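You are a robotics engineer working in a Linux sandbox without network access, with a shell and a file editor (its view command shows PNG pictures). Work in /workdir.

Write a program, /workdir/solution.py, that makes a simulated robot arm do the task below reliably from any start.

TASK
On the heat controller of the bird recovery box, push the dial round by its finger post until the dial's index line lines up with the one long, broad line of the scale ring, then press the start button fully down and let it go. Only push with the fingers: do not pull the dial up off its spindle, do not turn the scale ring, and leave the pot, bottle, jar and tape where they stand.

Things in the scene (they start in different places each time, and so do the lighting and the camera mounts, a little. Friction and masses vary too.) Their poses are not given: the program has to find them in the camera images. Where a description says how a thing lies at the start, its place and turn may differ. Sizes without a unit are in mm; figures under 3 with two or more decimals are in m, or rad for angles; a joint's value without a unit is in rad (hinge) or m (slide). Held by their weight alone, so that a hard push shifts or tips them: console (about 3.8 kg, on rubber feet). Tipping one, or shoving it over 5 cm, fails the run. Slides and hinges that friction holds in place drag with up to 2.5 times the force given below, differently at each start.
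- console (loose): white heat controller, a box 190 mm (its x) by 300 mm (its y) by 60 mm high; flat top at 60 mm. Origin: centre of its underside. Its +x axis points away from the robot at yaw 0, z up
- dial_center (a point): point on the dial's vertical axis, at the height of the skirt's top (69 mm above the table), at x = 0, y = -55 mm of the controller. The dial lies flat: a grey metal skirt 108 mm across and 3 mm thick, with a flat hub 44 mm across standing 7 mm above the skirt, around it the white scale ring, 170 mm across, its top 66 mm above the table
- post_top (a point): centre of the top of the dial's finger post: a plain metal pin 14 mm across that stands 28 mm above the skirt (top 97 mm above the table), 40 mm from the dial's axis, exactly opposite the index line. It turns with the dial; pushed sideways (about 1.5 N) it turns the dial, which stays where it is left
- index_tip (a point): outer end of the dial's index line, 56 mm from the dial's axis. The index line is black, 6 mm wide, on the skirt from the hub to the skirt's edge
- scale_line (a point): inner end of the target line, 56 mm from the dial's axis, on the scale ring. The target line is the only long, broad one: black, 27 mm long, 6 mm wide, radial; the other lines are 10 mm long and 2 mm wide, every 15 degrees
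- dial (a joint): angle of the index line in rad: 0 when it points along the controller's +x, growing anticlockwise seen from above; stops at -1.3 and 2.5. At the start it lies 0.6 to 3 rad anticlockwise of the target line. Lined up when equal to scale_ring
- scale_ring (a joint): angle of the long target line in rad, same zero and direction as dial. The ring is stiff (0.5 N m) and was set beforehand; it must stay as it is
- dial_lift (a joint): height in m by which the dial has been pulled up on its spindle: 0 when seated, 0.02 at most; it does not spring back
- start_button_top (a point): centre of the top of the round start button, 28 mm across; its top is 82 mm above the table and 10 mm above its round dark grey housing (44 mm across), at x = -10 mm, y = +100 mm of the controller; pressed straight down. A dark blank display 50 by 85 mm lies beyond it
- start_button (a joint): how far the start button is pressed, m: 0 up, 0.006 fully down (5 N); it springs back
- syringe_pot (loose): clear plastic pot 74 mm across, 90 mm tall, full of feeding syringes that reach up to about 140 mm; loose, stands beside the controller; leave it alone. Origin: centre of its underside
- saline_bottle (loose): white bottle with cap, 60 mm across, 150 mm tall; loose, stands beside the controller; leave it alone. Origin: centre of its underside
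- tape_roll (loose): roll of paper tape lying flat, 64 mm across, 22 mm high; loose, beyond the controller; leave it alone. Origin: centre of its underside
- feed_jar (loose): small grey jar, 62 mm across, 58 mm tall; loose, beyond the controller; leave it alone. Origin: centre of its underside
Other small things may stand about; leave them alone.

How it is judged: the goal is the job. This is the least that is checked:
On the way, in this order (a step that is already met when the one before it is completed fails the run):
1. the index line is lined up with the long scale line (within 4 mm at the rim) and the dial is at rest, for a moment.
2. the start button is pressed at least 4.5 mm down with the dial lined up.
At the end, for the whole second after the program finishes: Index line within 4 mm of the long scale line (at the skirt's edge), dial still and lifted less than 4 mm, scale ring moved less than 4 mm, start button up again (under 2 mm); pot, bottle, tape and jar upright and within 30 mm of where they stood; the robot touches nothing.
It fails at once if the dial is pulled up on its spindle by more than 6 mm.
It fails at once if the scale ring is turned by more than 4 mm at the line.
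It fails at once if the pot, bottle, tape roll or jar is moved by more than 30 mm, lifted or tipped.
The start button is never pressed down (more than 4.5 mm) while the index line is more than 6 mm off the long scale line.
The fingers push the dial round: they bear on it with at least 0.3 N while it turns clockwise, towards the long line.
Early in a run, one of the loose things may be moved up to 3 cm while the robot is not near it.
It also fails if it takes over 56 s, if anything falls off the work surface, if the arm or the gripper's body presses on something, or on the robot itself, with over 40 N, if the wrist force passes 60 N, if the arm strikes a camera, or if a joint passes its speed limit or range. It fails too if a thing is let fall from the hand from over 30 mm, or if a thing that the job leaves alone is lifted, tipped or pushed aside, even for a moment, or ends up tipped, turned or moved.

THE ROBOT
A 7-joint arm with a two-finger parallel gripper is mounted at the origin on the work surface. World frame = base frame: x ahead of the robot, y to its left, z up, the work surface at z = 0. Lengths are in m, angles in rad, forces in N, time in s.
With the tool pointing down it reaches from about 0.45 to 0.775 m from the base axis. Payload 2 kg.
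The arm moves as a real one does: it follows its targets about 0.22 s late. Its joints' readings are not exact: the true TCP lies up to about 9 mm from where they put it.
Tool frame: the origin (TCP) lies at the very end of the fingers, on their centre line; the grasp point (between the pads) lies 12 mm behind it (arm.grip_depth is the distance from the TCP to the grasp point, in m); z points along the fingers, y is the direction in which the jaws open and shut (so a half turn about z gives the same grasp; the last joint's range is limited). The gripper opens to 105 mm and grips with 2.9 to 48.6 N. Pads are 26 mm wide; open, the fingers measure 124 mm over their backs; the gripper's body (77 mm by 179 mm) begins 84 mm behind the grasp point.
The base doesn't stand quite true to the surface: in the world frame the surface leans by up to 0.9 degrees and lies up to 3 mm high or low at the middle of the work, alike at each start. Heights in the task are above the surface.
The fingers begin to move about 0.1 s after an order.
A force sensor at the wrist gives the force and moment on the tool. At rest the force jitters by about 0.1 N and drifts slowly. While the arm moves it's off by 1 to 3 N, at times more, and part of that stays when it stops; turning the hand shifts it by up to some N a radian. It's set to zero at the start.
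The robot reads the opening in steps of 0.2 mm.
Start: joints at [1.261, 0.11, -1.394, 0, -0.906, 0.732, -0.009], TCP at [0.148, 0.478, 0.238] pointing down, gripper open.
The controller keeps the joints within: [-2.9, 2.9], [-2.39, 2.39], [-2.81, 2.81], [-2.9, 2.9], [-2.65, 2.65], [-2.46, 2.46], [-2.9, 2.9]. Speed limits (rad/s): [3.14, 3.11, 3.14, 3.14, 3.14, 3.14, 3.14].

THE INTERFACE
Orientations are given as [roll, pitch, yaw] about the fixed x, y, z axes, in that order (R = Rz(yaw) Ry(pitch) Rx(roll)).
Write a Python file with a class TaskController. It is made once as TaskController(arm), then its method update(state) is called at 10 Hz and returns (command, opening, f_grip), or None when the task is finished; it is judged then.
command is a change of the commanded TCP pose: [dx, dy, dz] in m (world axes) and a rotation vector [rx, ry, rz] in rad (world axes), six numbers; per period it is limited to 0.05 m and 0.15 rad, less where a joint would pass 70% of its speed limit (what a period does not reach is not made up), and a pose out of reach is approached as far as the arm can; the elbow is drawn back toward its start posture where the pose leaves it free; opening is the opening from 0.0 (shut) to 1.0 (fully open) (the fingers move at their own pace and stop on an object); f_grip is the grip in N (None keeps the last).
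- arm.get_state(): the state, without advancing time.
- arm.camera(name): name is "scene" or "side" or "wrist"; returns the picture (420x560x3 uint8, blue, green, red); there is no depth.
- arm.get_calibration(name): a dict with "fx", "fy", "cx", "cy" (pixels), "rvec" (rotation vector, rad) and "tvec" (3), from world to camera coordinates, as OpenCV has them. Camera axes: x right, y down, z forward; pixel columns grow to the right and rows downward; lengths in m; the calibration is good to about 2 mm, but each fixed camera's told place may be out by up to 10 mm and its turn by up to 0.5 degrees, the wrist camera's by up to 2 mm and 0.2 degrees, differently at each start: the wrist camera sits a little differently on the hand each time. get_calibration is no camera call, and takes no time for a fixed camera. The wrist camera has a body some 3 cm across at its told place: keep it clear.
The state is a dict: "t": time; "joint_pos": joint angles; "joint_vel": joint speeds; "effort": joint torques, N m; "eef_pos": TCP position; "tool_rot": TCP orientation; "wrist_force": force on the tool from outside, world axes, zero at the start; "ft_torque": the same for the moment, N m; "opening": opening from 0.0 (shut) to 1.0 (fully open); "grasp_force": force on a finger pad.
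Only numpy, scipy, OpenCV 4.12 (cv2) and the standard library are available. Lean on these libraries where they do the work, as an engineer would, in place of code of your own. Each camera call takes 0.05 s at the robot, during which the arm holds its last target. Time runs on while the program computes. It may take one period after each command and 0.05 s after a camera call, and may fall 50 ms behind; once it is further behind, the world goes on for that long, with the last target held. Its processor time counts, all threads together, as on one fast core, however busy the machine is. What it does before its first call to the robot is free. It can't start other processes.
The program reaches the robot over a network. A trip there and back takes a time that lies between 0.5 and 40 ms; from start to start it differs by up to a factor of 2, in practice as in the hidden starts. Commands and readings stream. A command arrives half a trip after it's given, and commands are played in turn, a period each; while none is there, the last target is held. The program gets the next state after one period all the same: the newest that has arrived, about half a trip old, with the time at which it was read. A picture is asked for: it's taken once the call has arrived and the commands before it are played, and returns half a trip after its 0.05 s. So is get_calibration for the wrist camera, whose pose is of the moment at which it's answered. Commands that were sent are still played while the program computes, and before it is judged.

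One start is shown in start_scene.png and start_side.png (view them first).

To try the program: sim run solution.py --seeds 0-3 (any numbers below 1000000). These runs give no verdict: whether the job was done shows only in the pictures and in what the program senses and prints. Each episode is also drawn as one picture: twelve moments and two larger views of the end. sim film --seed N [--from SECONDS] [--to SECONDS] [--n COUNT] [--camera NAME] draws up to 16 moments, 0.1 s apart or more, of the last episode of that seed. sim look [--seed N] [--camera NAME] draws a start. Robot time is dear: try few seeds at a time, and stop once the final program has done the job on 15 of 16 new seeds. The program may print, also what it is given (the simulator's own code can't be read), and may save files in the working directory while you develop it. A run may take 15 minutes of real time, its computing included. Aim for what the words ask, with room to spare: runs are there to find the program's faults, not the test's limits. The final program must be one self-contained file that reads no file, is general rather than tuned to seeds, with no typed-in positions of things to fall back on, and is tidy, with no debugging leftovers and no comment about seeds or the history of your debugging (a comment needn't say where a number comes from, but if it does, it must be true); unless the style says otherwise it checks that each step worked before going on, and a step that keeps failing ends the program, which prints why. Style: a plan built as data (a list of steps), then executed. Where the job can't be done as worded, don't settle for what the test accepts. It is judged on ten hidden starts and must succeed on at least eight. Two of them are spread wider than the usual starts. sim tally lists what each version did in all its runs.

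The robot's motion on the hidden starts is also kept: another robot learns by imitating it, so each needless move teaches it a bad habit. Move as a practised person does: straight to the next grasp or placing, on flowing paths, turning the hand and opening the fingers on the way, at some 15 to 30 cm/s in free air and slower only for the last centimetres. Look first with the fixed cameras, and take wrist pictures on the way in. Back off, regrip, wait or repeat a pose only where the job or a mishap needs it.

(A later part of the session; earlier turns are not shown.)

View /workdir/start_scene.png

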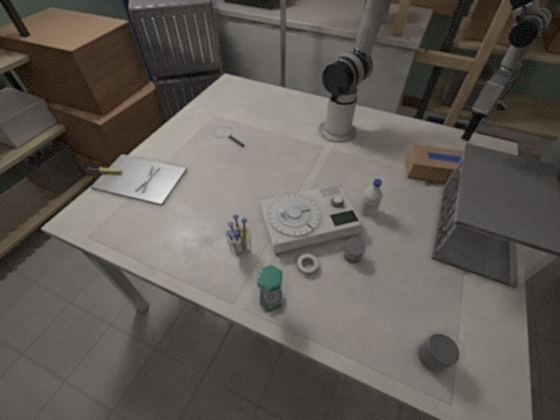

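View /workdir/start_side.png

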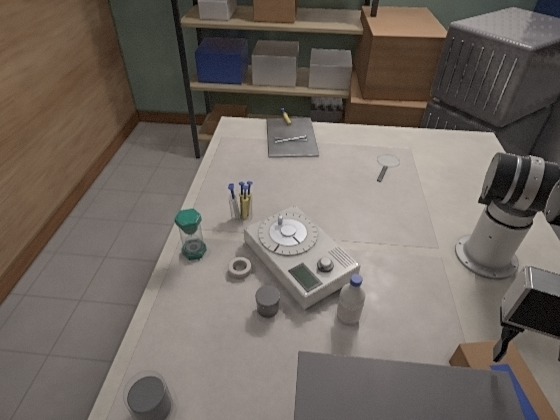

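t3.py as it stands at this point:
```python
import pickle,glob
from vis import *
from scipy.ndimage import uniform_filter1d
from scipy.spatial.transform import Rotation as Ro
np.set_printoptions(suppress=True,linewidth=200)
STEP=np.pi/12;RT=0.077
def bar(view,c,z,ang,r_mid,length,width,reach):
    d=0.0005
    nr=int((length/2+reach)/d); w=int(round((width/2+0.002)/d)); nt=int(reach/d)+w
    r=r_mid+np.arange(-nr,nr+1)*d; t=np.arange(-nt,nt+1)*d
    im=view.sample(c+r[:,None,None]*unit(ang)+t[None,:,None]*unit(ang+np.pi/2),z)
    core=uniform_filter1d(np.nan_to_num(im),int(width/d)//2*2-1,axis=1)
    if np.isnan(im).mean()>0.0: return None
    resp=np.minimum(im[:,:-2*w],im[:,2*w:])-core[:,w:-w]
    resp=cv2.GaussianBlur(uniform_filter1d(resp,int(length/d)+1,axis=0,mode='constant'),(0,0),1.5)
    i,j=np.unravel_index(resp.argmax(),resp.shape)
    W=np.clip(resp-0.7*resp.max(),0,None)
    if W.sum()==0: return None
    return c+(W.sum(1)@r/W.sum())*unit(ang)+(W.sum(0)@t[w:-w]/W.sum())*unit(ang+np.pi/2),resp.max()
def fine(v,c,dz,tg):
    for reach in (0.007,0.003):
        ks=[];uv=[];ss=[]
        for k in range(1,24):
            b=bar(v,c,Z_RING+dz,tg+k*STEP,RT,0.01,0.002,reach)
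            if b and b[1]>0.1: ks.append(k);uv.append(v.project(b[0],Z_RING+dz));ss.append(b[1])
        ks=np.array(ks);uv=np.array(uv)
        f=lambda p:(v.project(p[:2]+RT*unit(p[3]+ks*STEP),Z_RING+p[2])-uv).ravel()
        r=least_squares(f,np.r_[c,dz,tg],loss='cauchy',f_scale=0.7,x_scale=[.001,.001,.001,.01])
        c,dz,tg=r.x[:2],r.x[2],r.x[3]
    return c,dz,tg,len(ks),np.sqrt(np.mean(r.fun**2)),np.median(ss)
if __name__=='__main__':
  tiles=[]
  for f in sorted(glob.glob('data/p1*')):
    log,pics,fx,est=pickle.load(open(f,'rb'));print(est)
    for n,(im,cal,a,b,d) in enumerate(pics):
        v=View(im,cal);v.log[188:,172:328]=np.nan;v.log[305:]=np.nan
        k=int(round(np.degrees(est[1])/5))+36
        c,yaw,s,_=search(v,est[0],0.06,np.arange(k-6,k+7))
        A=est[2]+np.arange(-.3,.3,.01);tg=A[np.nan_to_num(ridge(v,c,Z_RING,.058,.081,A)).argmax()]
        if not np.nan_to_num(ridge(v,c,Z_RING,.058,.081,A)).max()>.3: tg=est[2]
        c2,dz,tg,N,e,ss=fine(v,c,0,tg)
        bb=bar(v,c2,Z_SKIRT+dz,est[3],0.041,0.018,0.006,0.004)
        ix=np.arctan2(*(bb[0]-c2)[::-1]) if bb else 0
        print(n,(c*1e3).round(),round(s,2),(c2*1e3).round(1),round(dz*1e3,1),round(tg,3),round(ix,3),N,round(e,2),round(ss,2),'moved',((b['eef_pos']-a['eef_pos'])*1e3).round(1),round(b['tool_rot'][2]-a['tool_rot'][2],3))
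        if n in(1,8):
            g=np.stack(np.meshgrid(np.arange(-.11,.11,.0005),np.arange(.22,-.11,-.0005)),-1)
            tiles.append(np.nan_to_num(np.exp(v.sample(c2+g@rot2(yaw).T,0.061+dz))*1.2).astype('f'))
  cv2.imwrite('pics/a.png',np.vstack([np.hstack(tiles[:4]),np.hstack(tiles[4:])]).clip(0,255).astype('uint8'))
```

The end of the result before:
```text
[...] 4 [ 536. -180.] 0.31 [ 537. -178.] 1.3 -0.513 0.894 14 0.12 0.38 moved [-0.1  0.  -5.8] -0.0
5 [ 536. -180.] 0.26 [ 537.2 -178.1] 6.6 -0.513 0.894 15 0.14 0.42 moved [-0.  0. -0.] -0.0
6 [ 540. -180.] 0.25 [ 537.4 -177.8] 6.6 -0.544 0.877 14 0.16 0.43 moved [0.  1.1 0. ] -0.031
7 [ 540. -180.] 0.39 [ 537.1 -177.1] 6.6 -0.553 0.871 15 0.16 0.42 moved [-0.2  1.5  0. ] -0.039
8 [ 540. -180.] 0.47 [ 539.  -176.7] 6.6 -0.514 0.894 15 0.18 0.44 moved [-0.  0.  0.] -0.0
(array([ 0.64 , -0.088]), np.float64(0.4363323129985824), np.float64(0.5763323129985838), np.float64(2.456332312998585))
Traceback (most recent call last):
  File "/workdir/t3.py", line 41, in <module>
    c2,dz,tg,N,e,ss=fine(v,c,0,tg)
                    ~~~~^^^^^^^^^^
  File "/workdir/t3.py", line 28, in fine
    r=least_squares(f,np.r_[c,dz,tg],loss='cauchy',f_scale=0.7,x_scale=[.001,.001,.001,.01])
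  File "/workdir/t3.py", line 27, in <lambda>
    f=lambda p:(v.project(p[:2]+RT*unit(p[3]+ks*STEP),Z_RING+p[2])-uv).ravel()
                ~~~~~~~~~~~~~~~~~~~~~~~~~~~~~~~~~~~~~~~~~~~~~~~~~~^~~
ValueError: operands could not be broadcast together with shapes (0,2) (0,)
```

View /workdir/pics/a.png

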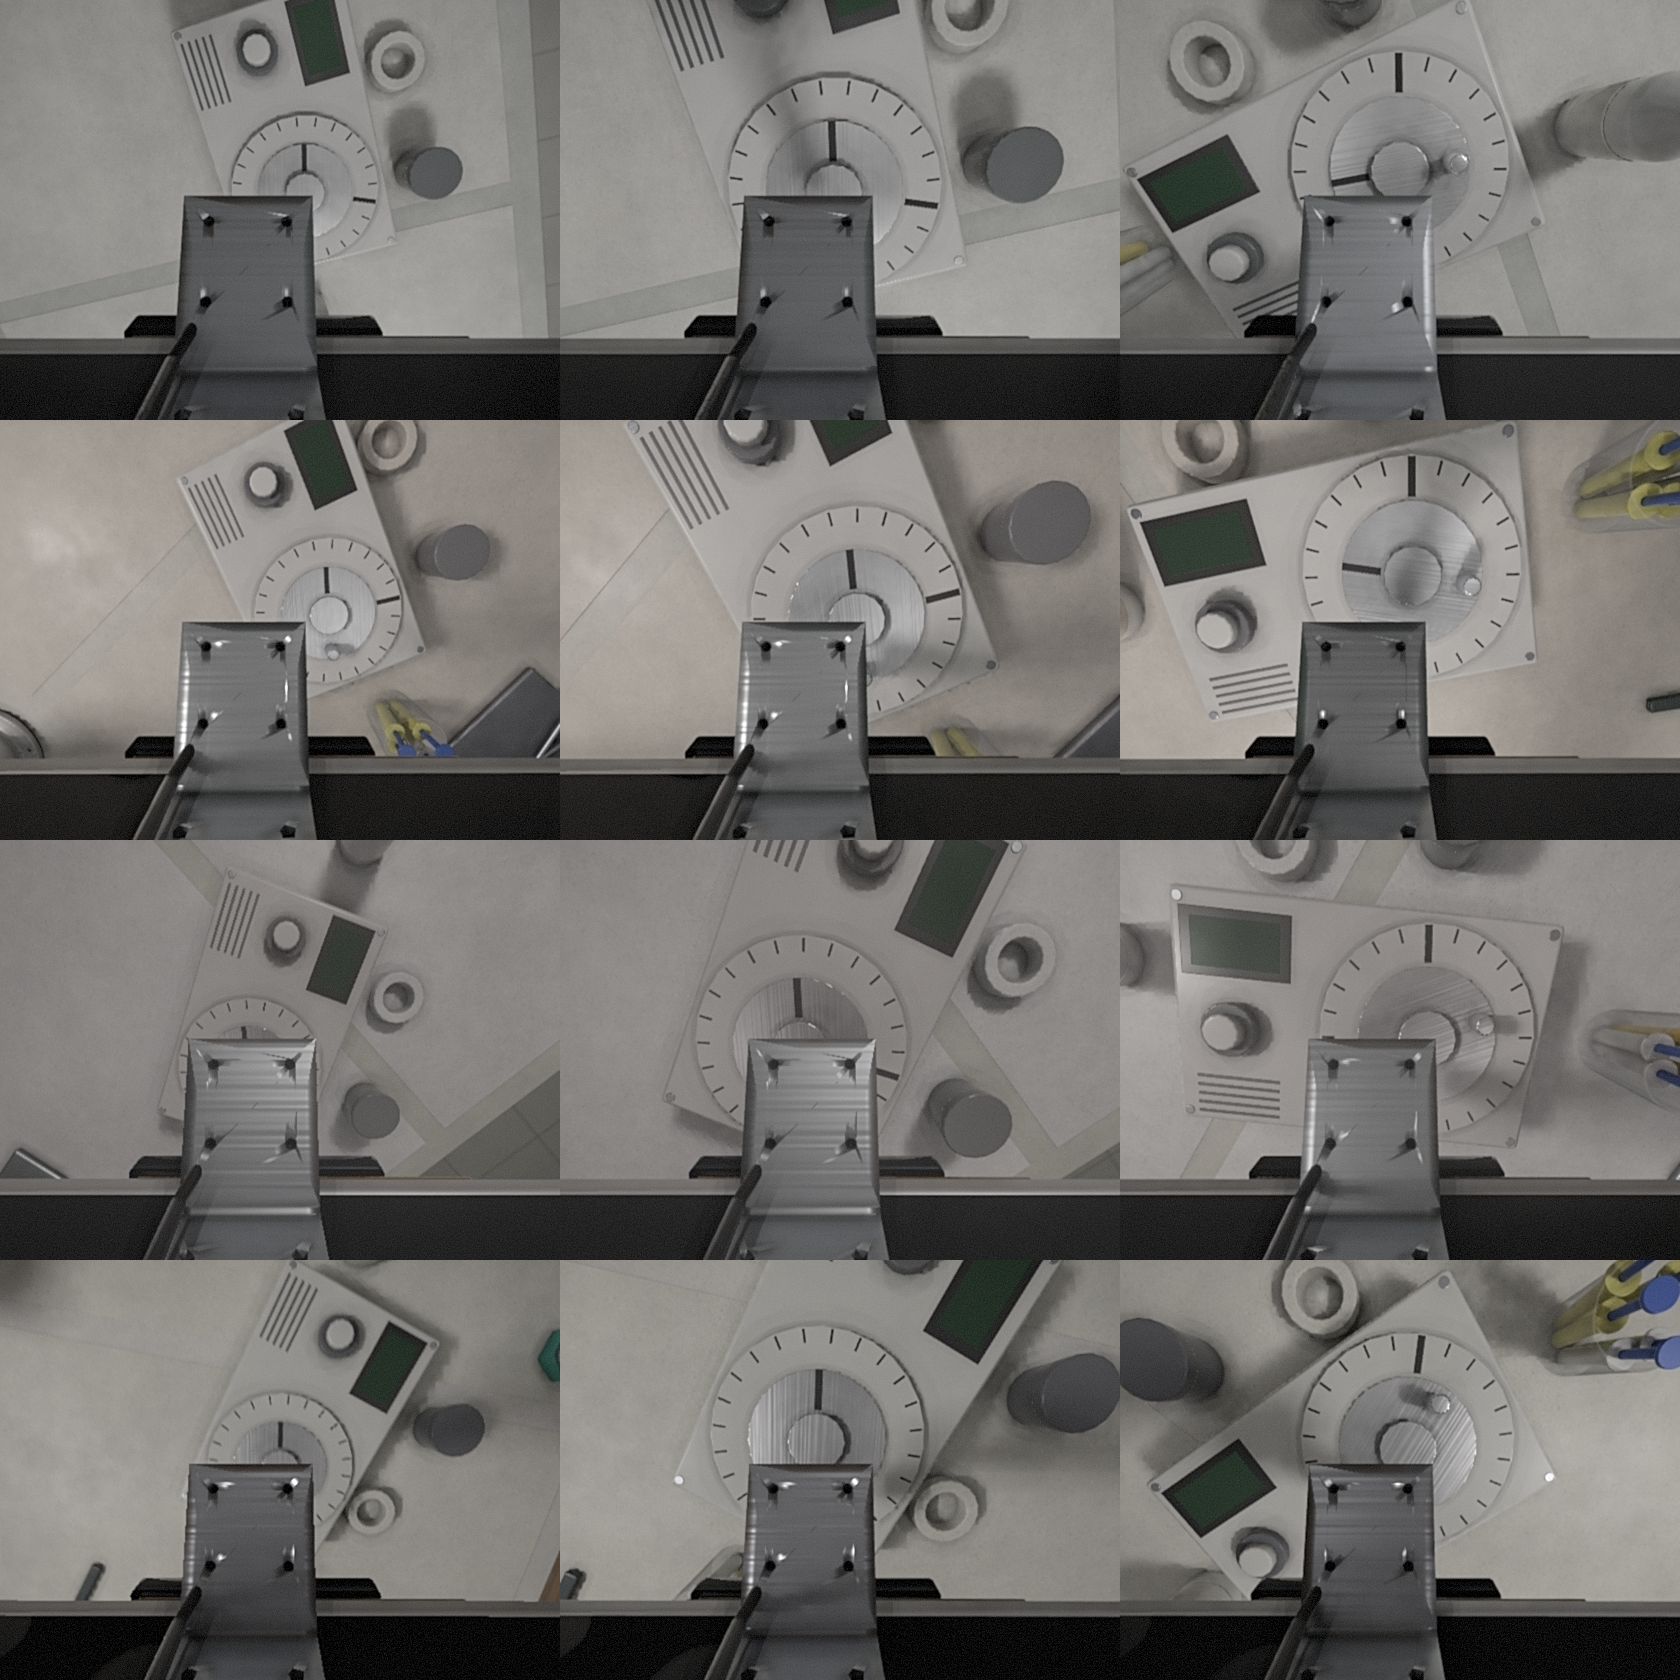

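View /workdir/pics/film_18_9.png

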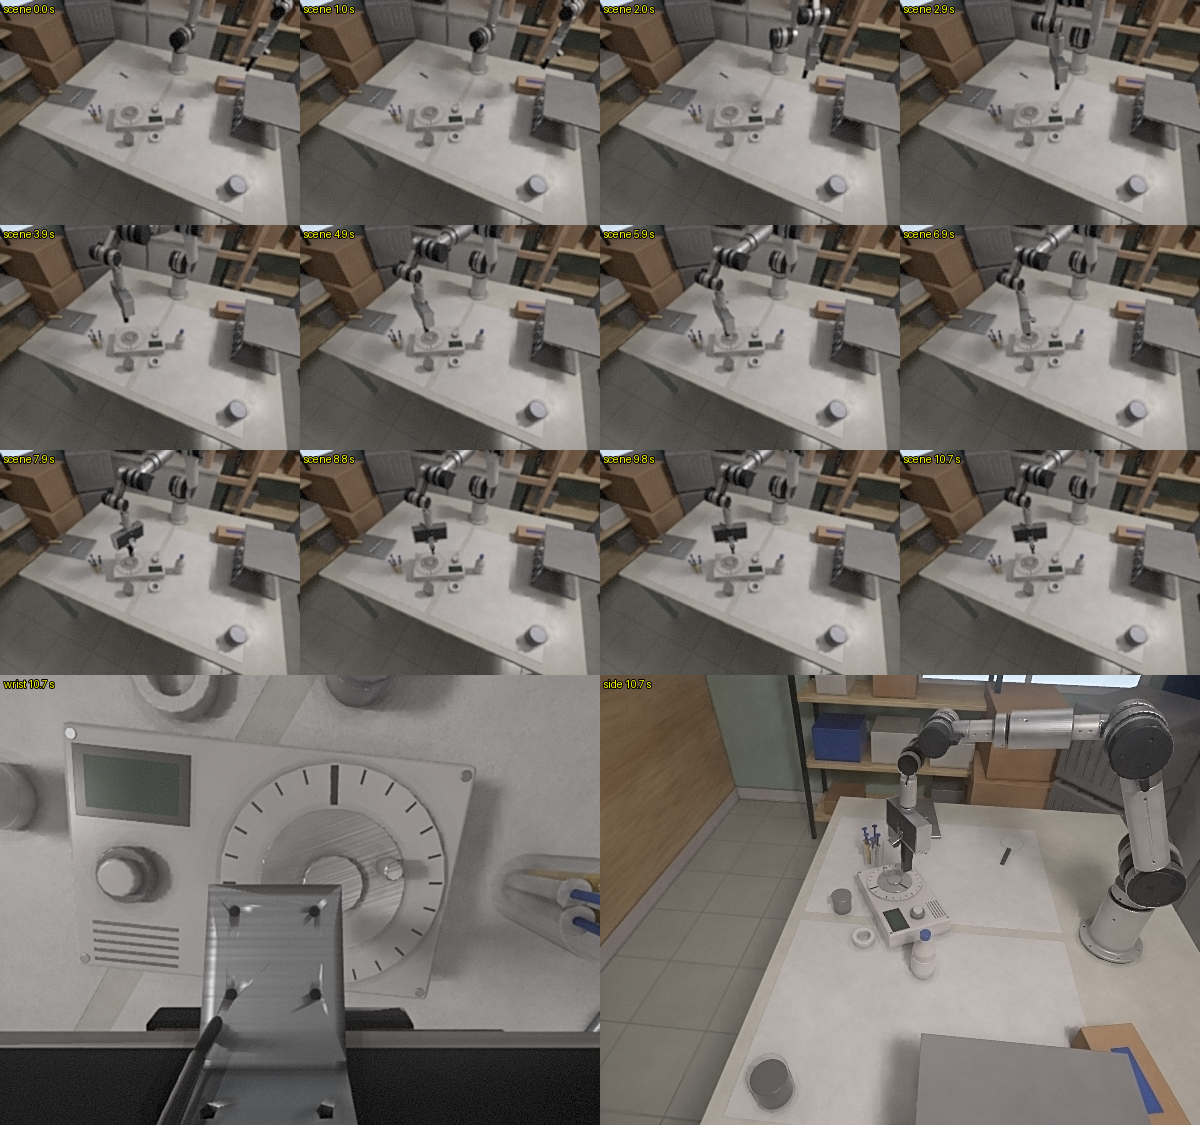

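```bash
cd /workdir; sed -i 's/RT=0.077/RT=0.078/; s/        v=View(im,cal)/        if n not in (2,5,8): continue\n        v=View(im,cal)/; s/n in(1,8)/n in(2,8)/' t3.py; python3 t3.py
```

View /workdir/pics/a.png

```text
(array([0.636, 0.088]), np.float64(0.0), np.float64(-0.399999999999999), np.float64(1.3200000000000012))
2 [640.  80.] 0.42 [639.8  77.3] 3.2 -0.385 1.362 13 0.12 0.33 moved [ 1.  -0.  -1.1] 0.0
5 [640.  80.] 0.21 [638.6  77.5] 4.4 -0.386 1.361 13 0.17 0.45 moved [ 0.  0. -0.] -0.0
8 [640.  76.] 0.46 [639.4  77.2] 4.6 -0.387 0 15 0.16 0.45 moved [-0.  0.  0.] -0.0
(array([ 0.532, -0.152]), np.float64(-0.3490658503988659), np.float64(-0.5290658503988648), np.float64(0.7909341496011354))
2 [ 540. -180.] 0.46 [ 538.7 -179.4] 2.7 -0.514 0.893 14 0.11 0.29 moved [ 1.2 -0.6 -1. ] -0.0
5 [ 536. -180.] 0.26 [ 537.  -178.6] 3.6 -0.513 0.895 15 0.14 0.43 moved [-0.  0. -0.] -0.0
8 [ 540. -180.] 0.47 [ 538.8 -176.8] 3.7 -0.514 0.894 15 0.18 0.45 moved [-0.  0.  0.] -0.0
(array([ 0.64 , -0.088]), np.float64(0.4363323129985824), np.float64(0.5763323129985838), np.float64(2.456332312998585))
2 [ 644. -120.] 0.42 [ 644.6 -119.1] 3.2 0.576 2.49 11 0.05 0.28 moved [ 0.6 -0.2 -0.8] 0.001
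5 [ 640. -120.] 0.31 [ 643.9 -118.9] 4.3 0.575 2.488 13 0.14 0.35 moved [ 0. -0. -0.] 0.0
8 [ 644. -124.] 0.4 [ 644.7 -120.7] 5.7 0.576 0 15 0.17 0.36 moved [-0.  0.  0.] -0.0
(array([ 0.532, -0.124]), np.float64(-0.2617993877991494), np.float64(-1.0217993877991487), np.float64(1.7782006122008536))
2 [ 524. -124.] 0.48 [ 525.6 -127.7] 0.7 -0.991 1.73 14 0.2 0.35 moved [ 1.1 -0.5 -0.9] 0.0
5 [ 520. -124.] 0.32 [ 523.9 -126.9] 2.0 -0.991 1.733 14 0.18 0.45 moved [ 0. -0. -0.] -0.0
8 [ 520. -124.] 0.37 [ 521.3 -124.8] 2.9 -0.992 0 15 0.19 0.42 moved [-0.  0.  0.] 0.0
```

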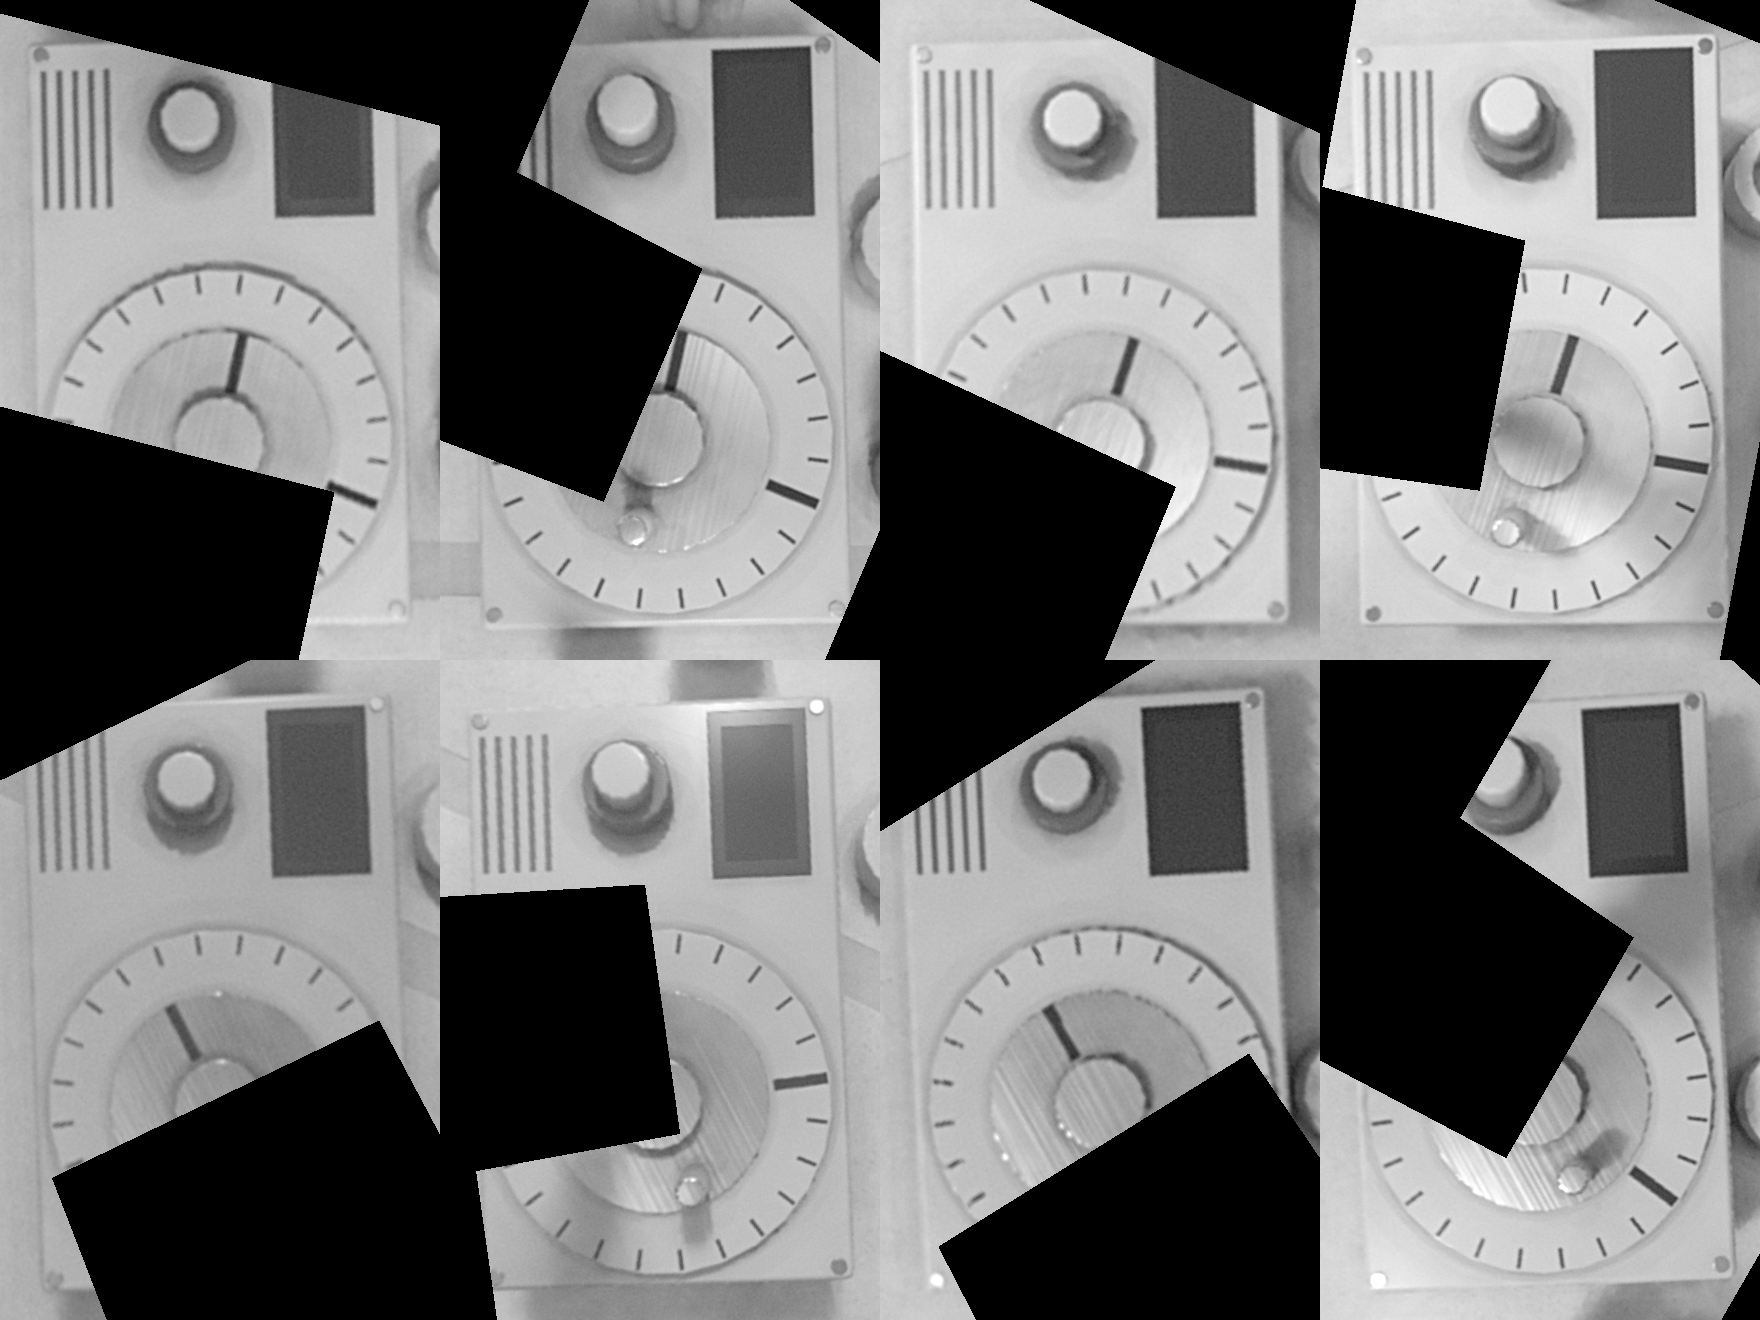

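```bash
cd /workdir; cat > solution.py <<'E'
"""Set the heat controller's dial to the long scale line, then press start.

The fixed cameras find the controller; the wrist camera measures it on the way
in. The shut fingers push the post round while the hand turns with the dial, so
the wrist camera stays over the index line. The button is pressed by feel.

Lengths are in m and angles in rad. A hand pose is (x, y, z, heading): the tool
points down, and the heading is the direction from the fingers to the camera.
"""
from dataclasses import dataclass, replace
from typing import Callable, Optional

import cv2
import numpy as np
from scipy.interpolate import BPoly
from scipy.ndimage import uniform_filter1d
from scipy.optimize import least_squares

# The controller, measured from the dial's axis and from the table.
Z_DISPLAY, Z_RING, Z_SKIRT, Z_BUTTON = 0.061, 0.066, 0.069, 0.082
R_POST, R_SKIRT, R_TICK, R_RING = 0.040, 0.054, 0.078, 0.085
TICK_COUNT = 24
TICK_PITCH = 2 * np.pi / TICK_COUNT
DIAL_STOPS = (-1.3, 2.5)
CASE_CENTRE, CASE_HALF = np.array([0.0, 0.055]), np.array([0.095, 0.150])
DISPLAY_CENTRE, DISPLAY_HALF = np.array([0.055, 0.155]), np.array([0.025, 0.0425])
BUTTON_CENTRE, R_HOUSING, BUTTON_TRAVEL = np.array([-0.010, 0.155]), 0.022, 0.006

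# Vision.
WORKSPACE_CENTRE, WORKSPACE_HALF = np.array([0.6, 0.0]), 0.34
CELL, TEMPLATE_CELLS = 0.004, 56
YAWS = np.radians(np.arange(-90, 91, 5))
MIN_MATCH = 0.35                # share of the outline that a fixed camera must see
MIN_TICKS = 7
TICK_CONTRAST, LINE_CONTRAST, EDGE_CONTRAST = 0.08, 0.2, 0.15   # log brightness
HAND_IN_PICTURE = (np.s_[190:, 172:328], np.s_[305:, :])

# Motion.
PERIOD = 0.1
ACCELERATION = 0.45
TURN_RADIUS = 0.04              # path length that one rad of hand turn counts for
MAX_TWIST = 2.75                # of the heading from the arm's direction
Z_LOOK, Z_CLEAR, Z_PUSH, Z_END = 0.165, 0.122, 0.084, 0.135
FINGER_REACH = 0.017            # from the TCP to the post's axis when they touch
RUN_UP = 0.28                   # dial angle by which the fingers land behind the post
LAST_STRETCH = 0.16             # dial angle still to go at the picture during the push
FINE_ERROR, GOOD_ERROR = 0.02, 0.04     # dial angle aimed for, and accepted
BUMP_FORCE, PRESS_FORCE = 14.0, 9.0
GRIP_FORCE = 15.0
MAX_TRIES = 3
TIME_LIMIT = 50.0


class StepFailed(Exception):
    """A step did not have its effect; the message says why."""


# ---------------------------------------------------------------- geometry

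def unit(angle):
    return np.stack([np.cos(angle), np.sin(angle)], -1)


def turned(points, angle):
    return points @ np.array([unit(angle), unit(angle + np.pi / 2)])


def wrap(angle):
    return (angle + np.pi) % (2 * np.pi) - np.pi


def curve(*poses):
    """Closely spaced poses along the Bezier curve with these control poses."""
    return BPoly(np.array(poses)[:, None], [0, 1])(np.linspace(0, 1, 100))


def at_height(pose, z):
    return np.array([pose[0], pose[1], z, pose[3]])


@dataclass(frozen=True)
class Console:
    """What is known of the controller. All angles are world angles."""
    centre: np.ndarray          # of the dial
    yaw: float
    index: float
    target: float
    rise: float = 0.0           # of the table under it, as the arm measures heights
    target_seen: bool = False   # by the wrist camera

    @property
    def error(self):
        return self.index - self.target

    @property
    def button(self):
        return self.centre + turned(BUTTON_CENTRE, self.yaw)


# ------------------------------------------------------------------ vision

class View:
    """A calibrated picture, read as log brightness at places in the world."""

    def __init__(self, picture, calibration, hidden=()):
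        self.image = np.log(picture.mean(2, dtype=np.float32) + 15)
        for region in hidden:
            self.image[region] = np.nan
        self.rotation = cv2.Rodrigues(np.asarray(calibration["rvec"], float))[0]
        self.shift = np.asarray(calibration["tvec"], float)
        self.focal = np.array([calibration["fx"], calibration["fy"]])
        self.middle = np.array([calibration["cx"], calibration["cy"]])

    def project(self, xy, z):
        p = xy @ self.rotation[:, :2].T + z * self.rotation[:, 2] + self.shift
        return p[..., :2] / p[..., 2:] * self.focal + self.middle

    def sample(self, xy, z):
        """Brightness at a grid of points at height z; NaN where out of sight."""
        return cv2.remap(self.image, self.project(xy, z).astype(np.float32), None,
                         cv2.INTER_LINEAR, borderValue=np.nan)


def edge_field(image):
    """Edge directions as doubled-angle vectors, so light on dark equals dark on light."""
    gx, gy = (np.nan_to_num(cv2.Sobel(image, cv2.CV_32F, *order, scale=1 / 8))
              for order in ((1, 0), (0, 1)))
    return np.dstack([gx * gx - gy * gy, 2 * gx * gy]) / (gx * gx + gy * gy + 0.04 ** 2)[..., None]


def outline_template(yaw):
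    """Edge field of the controller seen from above, centred on the dial."""
    size, fine = 2 * TEMPLATE_CELLS + 1, 4
    axis = (np.arange(size * fine) - (size * fine - 1) / 2) * CELL / fine
    p = turned(np.stack(np.meshgrid(axis, axis), -1), -yaw)
    image = np.zeros(p.shape[:2], np.float32)
    image[(abs(p - CASE_CENTRE) < CASE_HALF).all(-1)] = 0.1
    image[np.linalg.norm(p, axis=-1) < R_RING] = 0.2
    image[np.linalg.norm(p, axis=-1) < R_SKIRT] = -0.2
    image[np.linalg.norm(p - BUTTON_CENTRE, axis=-1) < R_HOUSING] = -0.3
    image[(abs(p - DISPLAY_CENTRE) < DISPLAY_HALF).all(-1)] = -0.9
    field = edge_field(cv2.resize(image, (size, size), interpolation=cv2.INTER_AREA))
    return field / np.sum(field ** 2)


TEMPLATES = {yaw: outline_template(yaw) for yaw in YAWS}


def match_outline(view, around, half, yaws):
    """Best (score, dial centre, yaw) within a square about a point."""
    margin = int(half / CELL)
    axis = np.arange(-TEMPLATE_CELLS - margin, TEMPLATE_CELLS + margin + 1) * CELL
    field = edge_field(view.sample(around + np.stack(np.meshgrid(axis, axis), -1), Z_RING))
    scores = np.array([cv2.matchTemplate(field, TEMPLATES[yaw], cv2.TM_CCORR) for yaw in yaws])
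    best, row, column = np.unravel_index(scores.argmax(), scores.shape)
    return scores.max(), around + (np.array([column, row]) - margin) * CELL, yaws[best]


def line_darkness(view, centre, z, radii, angles, flank=0.0065):
    """For each angle, how much darker a radial line is than both its flanks."""
    line = centre + np.linspace(*radii, 11)[:, None] * unit(angles)[:, None]
    aside = flank * unit(angles + np.pi / 2)[:, None]
    left, middle, right = (view.sample(line + k * aside, z) for k in (-1, 0, 1))
    return np.nan_to_num(np.median(np.minimum(left, right) - middle, axis=1))


def index_darkness(view, centre, rise, angles):
    return line_darkness(view, centre, Z_SKIRT + rise, (0.029, 0.050), angles)


def target_darkness(view, centre, rise, angles):
    return line_darkness(view, centre, Z_RING + rise, (0.058, 0.074), angles)


def dial_angles(yaw):
    return yaw + np.arange(DIAL_STOPS[0] - 0.15, DIAL_STOPS[1] + 0.15, 0.02)


def locate_bar(view, centre, z, angle, radius, length, width, slack):
    """Middle of a dark radial bar near the given place, or None if there is none."""
    step = 0.0005
    flank = round((width / 2 + 0.002) / step)
    rows, columns = round((length / 2 + slack) / step), round(slack / step) + flank
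    patch = centre + turned(np.stack(np.meshgrid(
        radius + np.arange(-rows, rows + 1) * step,
        np.arange(-columns, columns + 1) * step, indexing="ij"), -1), angle)
    image = view.sample(patch, z)
    if np.isnan(image).any():
        return None
    core = uniform_filter1d(image, round(width / step) - 1, axis=1)[:, flank:-flank]
    dark = np.minimum(image[:, :-2 * flank], image[:, 2 * flank:]) - core
    dark = uniform_filter1d(dark, round(length / step) + 1, axis=0, mode="constant")
    dark = cv2.GaussianBlur(dark, (0, 0), 1.5)
    if dark.max() < TICK_CONTRAST:
        return None
    weight = np.maximum(dark - 0.7 * dark.max(), 0)
    return np.tensordot(weight, patch[:, flank:-flank]) / weight.sum()


def fit_ring(view, centre, rise):
    """Dial centre, table height and the angles of the scale's lines, from its ticks."""
    angles = np.linspace(0, 2 * np.pi, 720, endpoint=False)
    dark = line_darkness(view, centre, Z_RING + rise, (0.074, 0.082), angles, flank=0.003)
    phase = np.angle(np.maximum(dark, 0) @ np.exp(1j * TICK_COUNT * angles)) / TICK_COUNT
    ticks = np.arange(TICK_COUNT) * TICK_PITCH
    for slack in (0.006, 0.003):
        bars = {tick: locate_bar(view, centre, Z_RING + rise, phase + tick,
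                                 R_TICK, 0.010, 0.002, slack) for tick in ticks}
        seen = np.array([tick for tick in ticks if bars[tick] is not None])
        if len(seen) < MIN_TICKS:
            raise StepFailed("the scale ring is not in the wrist picture")
        pixels = view.project(np.array([bars[tick] for tick in seen]), Z_RING + rise)

        def misfit(p):
            return (view.project(p[:2] + R_TICK * unit(p[3] + seen), Z_RING + p[2]) - pixels).ravel()

        fit = least_squares(misfit, [*centre, rise, phase], loss="cauchy", f_scale=0.7,
                            x_scale=[0.001, 0.001, 0.001, 0.01])
        centre, rise, phase = fit.x[:2], fit.x[2], fit.x[3]
    if np.sum(np.hypot(*fit.fun.reshape(-1, 2).T) < 1.0) < MIN_TICKS or abs(rise) > 0.025:
        raise StepFailed("the ticks in the wrist picture do not fit the scale ring")
    return centre, rise, phase + ticks


def fit_yaw(view, centre, rise, yaw):
    """Yaw from the display's long edges; the given yaw if they are out of sight."""
    yaws = yaw + np.arange(-0.12, 0.12, 0.002)
    along = np.linspace(-0.9, 0.9, 24) * DISPLAY_HALF[1]

    def brightness(across):
        line = DISPLAY_CENTRE + np.column_stack([np.full_like(along, across), along])
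        return view.sample(centre + np.array([turned(line, y) for y in yaws]), Z_DISPLAY + rise)

    outer, inner = DISPLAY_HALF[0] + 0.0015, DISPLAY_HALF[0] - 0.0015
    steps = np.hstack([brightness(side * outer) - brightness(side * inner) for side in (-1, 1)])
    contrast = np.nan_to_num(steps).mean(1)
    if contrast.max() < EDGE_CONTRAST:
        return yaw
    return np.average(yaws, weights=np.maximum(contrast - 0.7 * contrast.max(), 0))


def find_console(views):
    """Rough place of the controller and its two lines, from the fixed cameras."""
    matches = [(view, *match_outline(view, WORKSPACE_CENTRE, WORKSPACE_HALF, YAWS))
               for view in views]
    _, score, best_centre, _ = max(matches, key=lambda match: match[1])
    if score < MIN_MATCH:
        raise StepFailed("the fixed cameras do not show the controller")
    agreeing = [(view, centre, yaw) for view, _, centre, yaw in matches
                if np.linalg.norm(centre - best_centre) < 0.05]
    yaw = np.mean([yaw for _, _, yaw in agreeing])
    angles = dial_angles(yaw)
    index = sum(index_darkness(view, centre, 0, angles) for view, centre, _ in agreeing)
    target = sum(target_darkness(view, centre, 0, angles) for view, centre, _ in agreeing)
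    apart = angles[:, None] - angles
    pairs = np.where((apart > 0.45) & (apart < 3.15), index[:, None] + target, -np.inf)
    i, t = np.unravel_index(pairs.argmax(), pairs.shape)
    return Console(np.mean([centre for _, centre, _ in agreeing], 0), yaw, angles[i], angles[t])


def measure_console(view, known):
    """The controller as a wrist picture shows it, given its place to a few mm."""
    centre, rise, lines = fit_ring(view, known.centre, known.rise)
    yaw = fit_yaw(view, centre, rise, known.yaw)

    angles = dial_angles(yaw)
    dark = index_darkness(view, centre, rise, angles)
    index = angles[dark.argmax()]
    bar = locate_bar(view, centre, Z_SKIRT + rise, index, 0.040, 0.016, 0.006, 0.004)
    if dark.max() < LINE_CONTRAST or bar is None:
        raise StepFailed("the index line is not in the wrist picture")
    index += wrap(np.arctan2(*(bar - centre)[::-1]) - index)

    lines = angles.mean() + wrap(lines - angles.mean())
    lines = lines[(lines > angles[0]) & (lines < angles[-1])]
    dark = target_darkness(view, centre, rise, lines)
    visible = dark.max() > LINE_CONTRAST
    target = lines[dark.argmax() if visible else abs(lines - known.target).argmin()]
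    return Console(centre, yaw, index, target, rise, visible or known.target_seen)


# --------------------------------------------------------------------- arm

class Hand:
    """Moves the shut, downward hand. Its generators yield one command per period."""

    def __init__(self, state):
        self.state = state
        self.pose = np.array([*state["eef_pos"], wrap(state["tool_rot"][2] + np.pi)])
        self.speed = 0.0

    def go(self, pose):
        change, self.pose = pose - self.pose, pose
        yield np.array([*change[:3], 0, 0, change[3]]), 0.0, GRIP_FORCE

    def follow(self, path, speed, end_speed=0.0, max_force=BUMP_FORCE):
        """Run along a path. With an end speed, the next path takes over on the move."""
        strides = np.linalg.norm(np.diff(path, axis=0) * [1, 1, 1, TURN_RADIUS], axis=1)
        marks = np.concatenate([[0], np.cumsum(strides)])
        done, change = 0.0, ACCELERATION * PERIOD
        while marks[-1] - done > max(end_speed * PERIOD / 2, 1e-6):
            if np.linalg.norm(self.state["wrist_force"]) > max_force:
                raise StepFailed("the fingers ran into something")
            braking = np.sqrt(end_speed ** 2 + 2 * ACCELERATION * (marks[-1] - done)
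                              + change ** 2 / 4) - change / 2
            self.speed = min(max(speed, self.speed - change), self.speed + change,
                             max(braking, end_speed, change / 4))
            done += self.speed * PERIOD
            yield from self.go(np.array([np.interp(done, marks, axis) for axis in path.T]))
        self.speed = min(self.speed, end_speed)

    def settle(self):
        """Let the arm catch up with its target."""
        self.speed = 0.0
        for _ in range(10):
            yield from self.go(self.pose)
            if np.linalg.norm(self.state["eef_pos"][:2] - self.pose[:2]) < 0.0008:
                return


# -------------------------------------------------------------------- plan

@dataclass(frozen=True)
class Step:
    name: str
    action: Callable            # a generator; raises StepFailed if its check fails
    retry_from: Optional[str] = None    # the step to go back to, if not this one


class TaskController:
    def __init__(self, arm):
        self.arm = arm
        self.hand = None
        self.console = None
        self.side = 1           # +1 to push clockwise, -1 to push back
        self.reach = FINGER_REACH
        self.angle = None       # dial angle for which the hand is posed
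        self.stand_back = 0.0
        self.commands = self.execute([
            Step("survey", self.survey),
            Step("approach", self.approach),
            Step("land", self.land, retry_from="approach"),
            Step("turn", self.turn, retry_from="approach"),
            Step("leave", self.leave, retry_from="approach"),
            Step("press", self.press, retry_from="leave"),
            Step("withdraw", self.withdraw),
        ])

    def update(self, state):
        self.hand = self.hand or Hand(state)
        self.hand.state = state
        return next(self.commands, None)

    def execute(self, plan):
        names = [step.name for step in plan]
        failures = dict.fromkeys(names, 0)
        position = 0
        while position < len(plan):
            step = plan[position]
            try:
                yield from step.action()
                position += 1
            except StepFailed as reason:
                failures[step.name] += 1
                print(f"step '{step.name}' failed: {reason}")
                yield from self.rise_clear()
                if failures[step.name] >= MAX_TRIES or self.hand.state["t"] > TIME_LIMIT:
                    print(f"giving up at step '{step.name}': {reason}")
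                    return
                position = names.index(step.retry_from or step.name)
        print(f"done: start pressed with the index line "
              f"{abs(self.console.error) * R_SKIRT * 1000:.1f} mm from the long line")

    # Steps

    def survey(self):
        """Find the controller with the fixed cameras."""
        self.console = find_console([View(self.arm.camera(name), self.arm.get_calibration(name))
                                     for name in ("side", "scene")])
        yield from ()

    def approach(self):
        """Swing in over the post and find the dial anew, as it may have been moved."""
        self.side = 1 if self.console.error > 0 else -1
        goal = at_height(self.landing_pose(), Z_LOOK)
        goal[:2] -= self.stand_back * unit(goal[3])
        start = self.hand.pose
        yield from self.hand.follow(curve(start, at_height(goal, max(start[2], Z_LOOK)), goal),
                                    0.28, end_speed=0.08)
        view, _ = self.wrist_view()
        yaws = YAWS[abs(YAWS - self.console.yaw) < 0.3]
        _, centre, yaw = match_outline(view, self.console.centre, 0.07, yaws)
        self.console = replace(self.console, centre=centre, yaw=yaw)
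        self.stand_back = 0.05      # should another look be needed, show the whole dial
        self.console = measure_console(view, self.console)

    def land(self):
        """Bring the fingertips down behind the post, with one more look above it."""
        self.side = 1 if self.console.error > 0 else -1
        above = at_height(self.landing_pose(), Z_CLEAR + self.console.rise)
        start = self.hand.pose
        halfway = (start[2] + above[2]) / 2
        yield from self.hand.follow(
            curve(start, at_height(start, halfway), at_height(above, halfway), above),
            0.12, end_speed=0.06)
        self.look()
        self.angle = self.console.index + self.side * RUN_UP
        start, goal = self.hand.pose, self.landing_pose()
        if np.linalg.norm(start[:2] - goal[:2]) > 0.012:
            raise StepFailed("the post is not where it was seen before")
        yield from self.hand.follow(curve(start, at_height(goal, start[2] - 0.01), goal),
                                    0.08, end_speed=0.02)

    def turn(self):
        """Push the post round, correcting the last stretch from wrist pictures."""
        if not self.console.target_seen and abs(self.console.error) > 1.2:
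            yield from self.push_to(self.console.target + self.side * 0.8, end_speed=0.06)
            self.look()
        yield from self.push_to(self.console.target + self.side * LAST_STRETCH, end_speed=0.02)
        self.look_while_pushing()
        for _ in range(MAX_TRIES):
            yield from self.push_to(self.console.target)
            yield from self.hand.settle()
            self.look_while_pushing()
            if self.side * self.console.error < FINE_ERROR:
                break
        self.check_lined_up()

    def leave(self):
        """Ease off the post, rise above it and check that the dial stayed put."""
        start = self.hand.pose
        clear = start.copy()
        clear[:2] -= self.side * 0.005 * unit(self.angle + np.pi / 2)
        top = at_height(clear, max(start[2], Z_CLEAR + self.console.rise))
        yield from self.hand.follow(curve(start, clear, top), 0.15, end_speed=0.10)
        self.look()
        self.check_lined_up()

    def press(self):
        """Arc over to the button and press until it is felt to bottom out."""
        hand, top = self.hand, Z_BUTTON + self.console.rise
        above = np.array([*self.console.button, top + 0.008, hand.pose[3]])
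        crest = hand.pose[2] + 0.025
        yield from hand.follow(
            curve(hand.pose, at_height(hand.pose, crest), at_height(above, crest),
                  at_height(above, crest - 0.015), above), 0.22, end_speed=0.03)
        yield from hand.follow(curve(hand.pose, at_height(above, top)), 0.03, end_speed=0.02)
        unloaded = hand.state["wrist_force"][2]
        while hand.state["wrist_force"][2] - unloaded < PRESS_FORCE:
            if hand.pose[2] < top - 0.025:
                raise StepFailed("the button was not felt")
            yield from hand.go(hand.pose - [0, 0, 0.015 * PERIOD, 0])
        if hand.state["eef_pos"][2] > top:
            raise StepFailed("the fingers stopped above the button")

    def withdraw(self):
        """Let the button go and check that the hand is free."""
        yield from self.rise_clear()
        if np.linalg.norm(self.hand.state["wrist_force"]) > PRESS_FORCE:
            raise StepFailed("the hand still touches something")

    # Parts of steps

    def pushing_pose(self, angle):
        """Hand pose with the back of a finger on the post when the dial is at this angle."""
        xy = (self.console.centre - R_POST * unit(angle)
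              - self.side * self.reach * unit(angle + np.pi / 2))
        bearing = np.arctan2(xy[1], xy[0])
        heading = np.clip(angle, bearing - MAX_TWIST, bearing + MAX_TWIST)
        return np.array([*xy, Z_PUSH + self.console.rise, heading])

    def landing_pose(self):
        return self.pushing_pose(self.console.index + self.side * RUN_UP)

    def push_to(self, angle, end_speed=0.0):
        path = np.array([self.pushing_pose(a) for a in np.linspace(self.angle, angle, 60)])
        path += np.linspace(1, 0, len(path))[:, None] * (self.hand.pose - path[0])
        self.angle = angle
        yield from self.hand.follow(path, 0.075, end_speed)

    def rise_clear(self):
        hand = self.hand
        hand.speed = 0.0
        goal = at_height(hand.pose, max(hand.pose[2], Z_END))
        yield from hand.follow(curve(hand.pose, goal), 0.2, max_force=np.inf)
        yield from hand.settle()

    def wrist_view(self):
        """A wrist picture, and where the TCP was when it was taken."""
        calibration = self.arm.get_calibration("wrist")
        tcp = self.arm.get_state()["eef_pos"]
        return View(self.arm.camera("wrist"), calibration, HAND_IN_PICTURE), tcp

    def look(self):
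        view, tcp = self.wrist_view()
        self.console = measure_console(view, self.console)
        return tcp

    def look_while_pushing(self):
        """Look, and learn how far ahead of the TCP the post really is."""
        tcp = self.look()
        console = self.console
        reach = self.side * (console.centre - tcp[:2]) @ unit(console.index + np.pi / 2)
        if abs(reach - FINGER_REACH) > 0.008:
            raise StepFailed("the post does not follow the fingers")
        self.reach = reach

    def check_lined_up(self):
        if not self.console.target_seen:
            raise StepFailed("the long scale line was not seen")
        if abs(self.console.error) > GOOD_ERROR:
            raise StepFailed(f"the index line is {self.console.error * R_SKIRT * 1000:.1f} mm off")
E
cat > tail.py <<'E'

import pickle,time
_Base=TaskController
_m=measure_console
def measure_console(v,k):
    t=time.process_time();c=_m(v,k)
    print(f"  t={_S.hand.state['t']:.1f} c={(c.centre*1e3).round(1)} dz={c.rise*1e3:.1f} yaw={c.yaw:.3f} ix={c.index:.3f} tg={c.target:.3f} err={c.error*54:.1f}mm seen={c.target_seen} reach={_S.reach*1e3:.1f} cpu={time.process_time()-t:.2f}")
    return c
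class _Arm:
    def __init__(s,a): s.a=a;s.pics=[];s.cal={}
    def get_state(s): return s.a.get_state()
    def get_calibration(s,n): s.cal[n]=s.a.get_calibration(n);return s.cal[n]
    def camera(s,n):
        im=s.a.camera(n);s.pics.append((n,im,s.cal.get(n),_S.console));return im
class TaskController(_Base):
    def __init__(s,arm):
        global _S;_S=s
        super().__init__(_Arm(arm));s.log=[]
    def update(s,st):
        r=super().update(st);s.log.append((st,s.hand.pose.copy()))
        if len(s.log)==1: print('  survey',s.console)
        if r is None:
            pickle.dump((s.log,s.arm.pics,s.arm.cal,s.console),open(f'/workdir/data/r_{time.time_ns()}.pkl','wb'))
            print('  file',time.time_ns()//10**8,'maxFz',max(l[0]['wrist_force'][2] for l in s.log).round(1),'minz',(1e3*(min(l[0]['eef_pos'][2] for l in s.log)-s.console.rise)).round(1),'J7',max(abs(l[0]['joint_pos'][6]) for l in s.log).round(2))
        return r
E
cat > t4.py <<'E'
import pickle,glob,time
from solution import *
for f in sorted(glob.glob('data/p0*')):
    d=pickle.load(open(f,'rb'));c=find_console([View(*d[k]) for k in('side','scene')]);print(c.centre.round(3),round(c.yaw,2),round(c.index-c.yaw,2),round(c.target-c.yaw,2))
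for f in sorted(glob.glob('data/p1*')):
    log,pics,fx,est=pickle.load(open(f,'rb'))
    k=find_console([View(*fx[k]) for k in('side','scene')]);print(k)
    for im,cal,a,b,d in pics:
        v=View(im,cal,HAND_IN_PICTURE);t=time.time()
        s,c,y=match_outline(v,k.centre,.07,YAWS[abs(YAWS-k.yaw)<.3])
        try: m=measure_console(v,replace(k,centre=c,yaw=y));print((m.centre*1e3).round(1),np.round([m.rise*1e3,y,m.yaw,m.index,m.target,m.target_seen,time.time()-t],3))
        except StepFailed as e: print(e)
E
python3 t4.py
```

```text
[0.62  0.072] 0.22 1.57 -0.51
[ 0.534 -0.004] 0.17 2.09 0.23
[ 0.626 -0.1  ] -0.17 1.79 -0.09
[ 0.548 -0.13 ] 0.26 1.55 -0.79
[ 0.67  -0.052] 0.0 1.49 -0.81
[ 0.582 -0.058] -0.04 1.51 -0.03
[ 0.568 -0.188] 0.0 1.71 0.47
[ 0.638 -0.098] 0.44 2.03 0.13
[0.574 0.026] 0.04 2.05 -0.45
[0.472 0.038] 0.13 1.57 0.31
[ 0.536 -0.158] -0.35 1.21 -0.17
[ 0.522 -0.124] -0.31 2.11 -0.71
[0.636 0.086] 0.0 1.25 -0.39
[0.592 0.082] -0.09 2.09 -0.85
Console(centre=array([0.636, 0.086]), yaw=np.float64(0.0), index=np.float64(1.2500000000000024), target=np.float64(-0.389999999999999), rise=0.0, target_seen=False)
[645.9  71.3] [ 5.326  0.     0.027  1.36  -0.386  1.     0.031]
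[643.3  73.4] [ 4.852  0.     0.026  1.358 -0.385  1.     0.03 ]
[639.8  77.4] [ 2.986  0.     0.024  1.361 -0.386  0.     0.029]
[638.2  77.4] [-2.033  0.     0.023  1.359 -0.386  0.     0.029]
[638.3  77.4] [-1.883  0.     0.024  1.36  -0.386  1.     0.028]
[638.6  77.5] [ 4.15   0.     0.     1.361 -0.386  1.     0.028]
[639.4  78.3] [ 4.533  0.     0.     1.309 -0.434  1.     0.029]
the index line is not in the wrist picture
the index line is not in the wrist picture
Console(centre=array([ 0.536, -0.158]), yaw=np.float64(-0.3490658503988659), index=np.float64(0.8609341496011365), target=np.float64(-0.5190658503988648), rise=0.0, target_seen=False)
[ 541.8 -188.9] [ 4.321 -0.349 -0.337  0.9   -0.523  1.     0.029]
[ 540.7 -185.2] [ 4.01  -0.349 -0.336  0.904 -0.518  1.     0.028]
[ 538.7 -179.4] [ 2.408 -0.349 -0.333  0.907 -0.514  1.     0.028]
[ 536.5 -178.5] [-2.114 -0.349 -0.332  0.906 -0.514  1.     0.029]
[ 536.7 -178.5] [-2.221 -0.349 -0.332  0.908 -0.514  1.     0.029]
[ 537.  -178.6] [ 3.557 -0.349 -0.333  0.908 -0.514  1.     0.029]
[ 537.  -178.2] [ 3.628 -0.349 -0.364  0.876 -0.545  1.     0.03 ]
[ 536.7 -177.2] [ 3.586 -0.349 -0.371  0.866 -0.553  1.     0.029]
[ 538.8 -176.8] [ 3.624 -0.349 -0.332  0.906 -0.514  1.     0.029]
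Console(centre=array([ 0.638, -0.098]), yaw=np.float64(0.4363323129985824), index=np.float64(2.4663323129985852), target=np.float64(0.5663323129985838), rise=0.0, target_seen=False)
the scale ring is not in the wrist picture
the scale ring is not in the wrist picture
[ 644.5 -119.1] [3.242 0.436 0.475 2.489 0.576 0.    0.028]
[ 643.6 -118.8] [-2.303  0.436  0.475  2.49   0.576  0.     0.029]
[ 643.6 -118.7] [-2.036  0.436  0.476  2.49   0.577  0.     0.029]
[ 643.9 -118.9] [4.317 0.436 0.476 2.487 0.575 0.    0.029]
the index line is not in the wrist picture
the index line is not in the wrist picture
the ticks in the wrist picture do not fit the scale ring
Console(centre=array([ 0.524, -0.124]), yaw=np.float64(-0.30543261909900765), index=np.float64(1.7845673809009956), target=np.float64(-1.0154326190990068), rise=0.0, target_seen=False)
the scale ring is not in the wrist picture
[ 528.6 -134.4] [ 3.415 -0.349 -0.292  1.735 -0.987  0.     0.027]
[ 525.6 -127.7] [ 0.716 -0.349 -0.299  1.733 -0.991  0.     0.027]
[ 523.8 -127. ] [-4.915 -0.349 -0.299  1.73  -0.991  0.     0.027]
[ 523.7 -127. ] [-6.112 -0.349 -0.298  1.733 -0.991  0.     0.027]
[ 523.9 -127. ] [ 1.965 -0.349 -0.298  1.735 -0.991  0.     0.027]
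[ 525.2 -124.5] [ 1.268 -0.436 -0.378  1.657 -1.069  0.     0.027]
the index line is not in the wrist picture
the index line is not in the wrist picture
```

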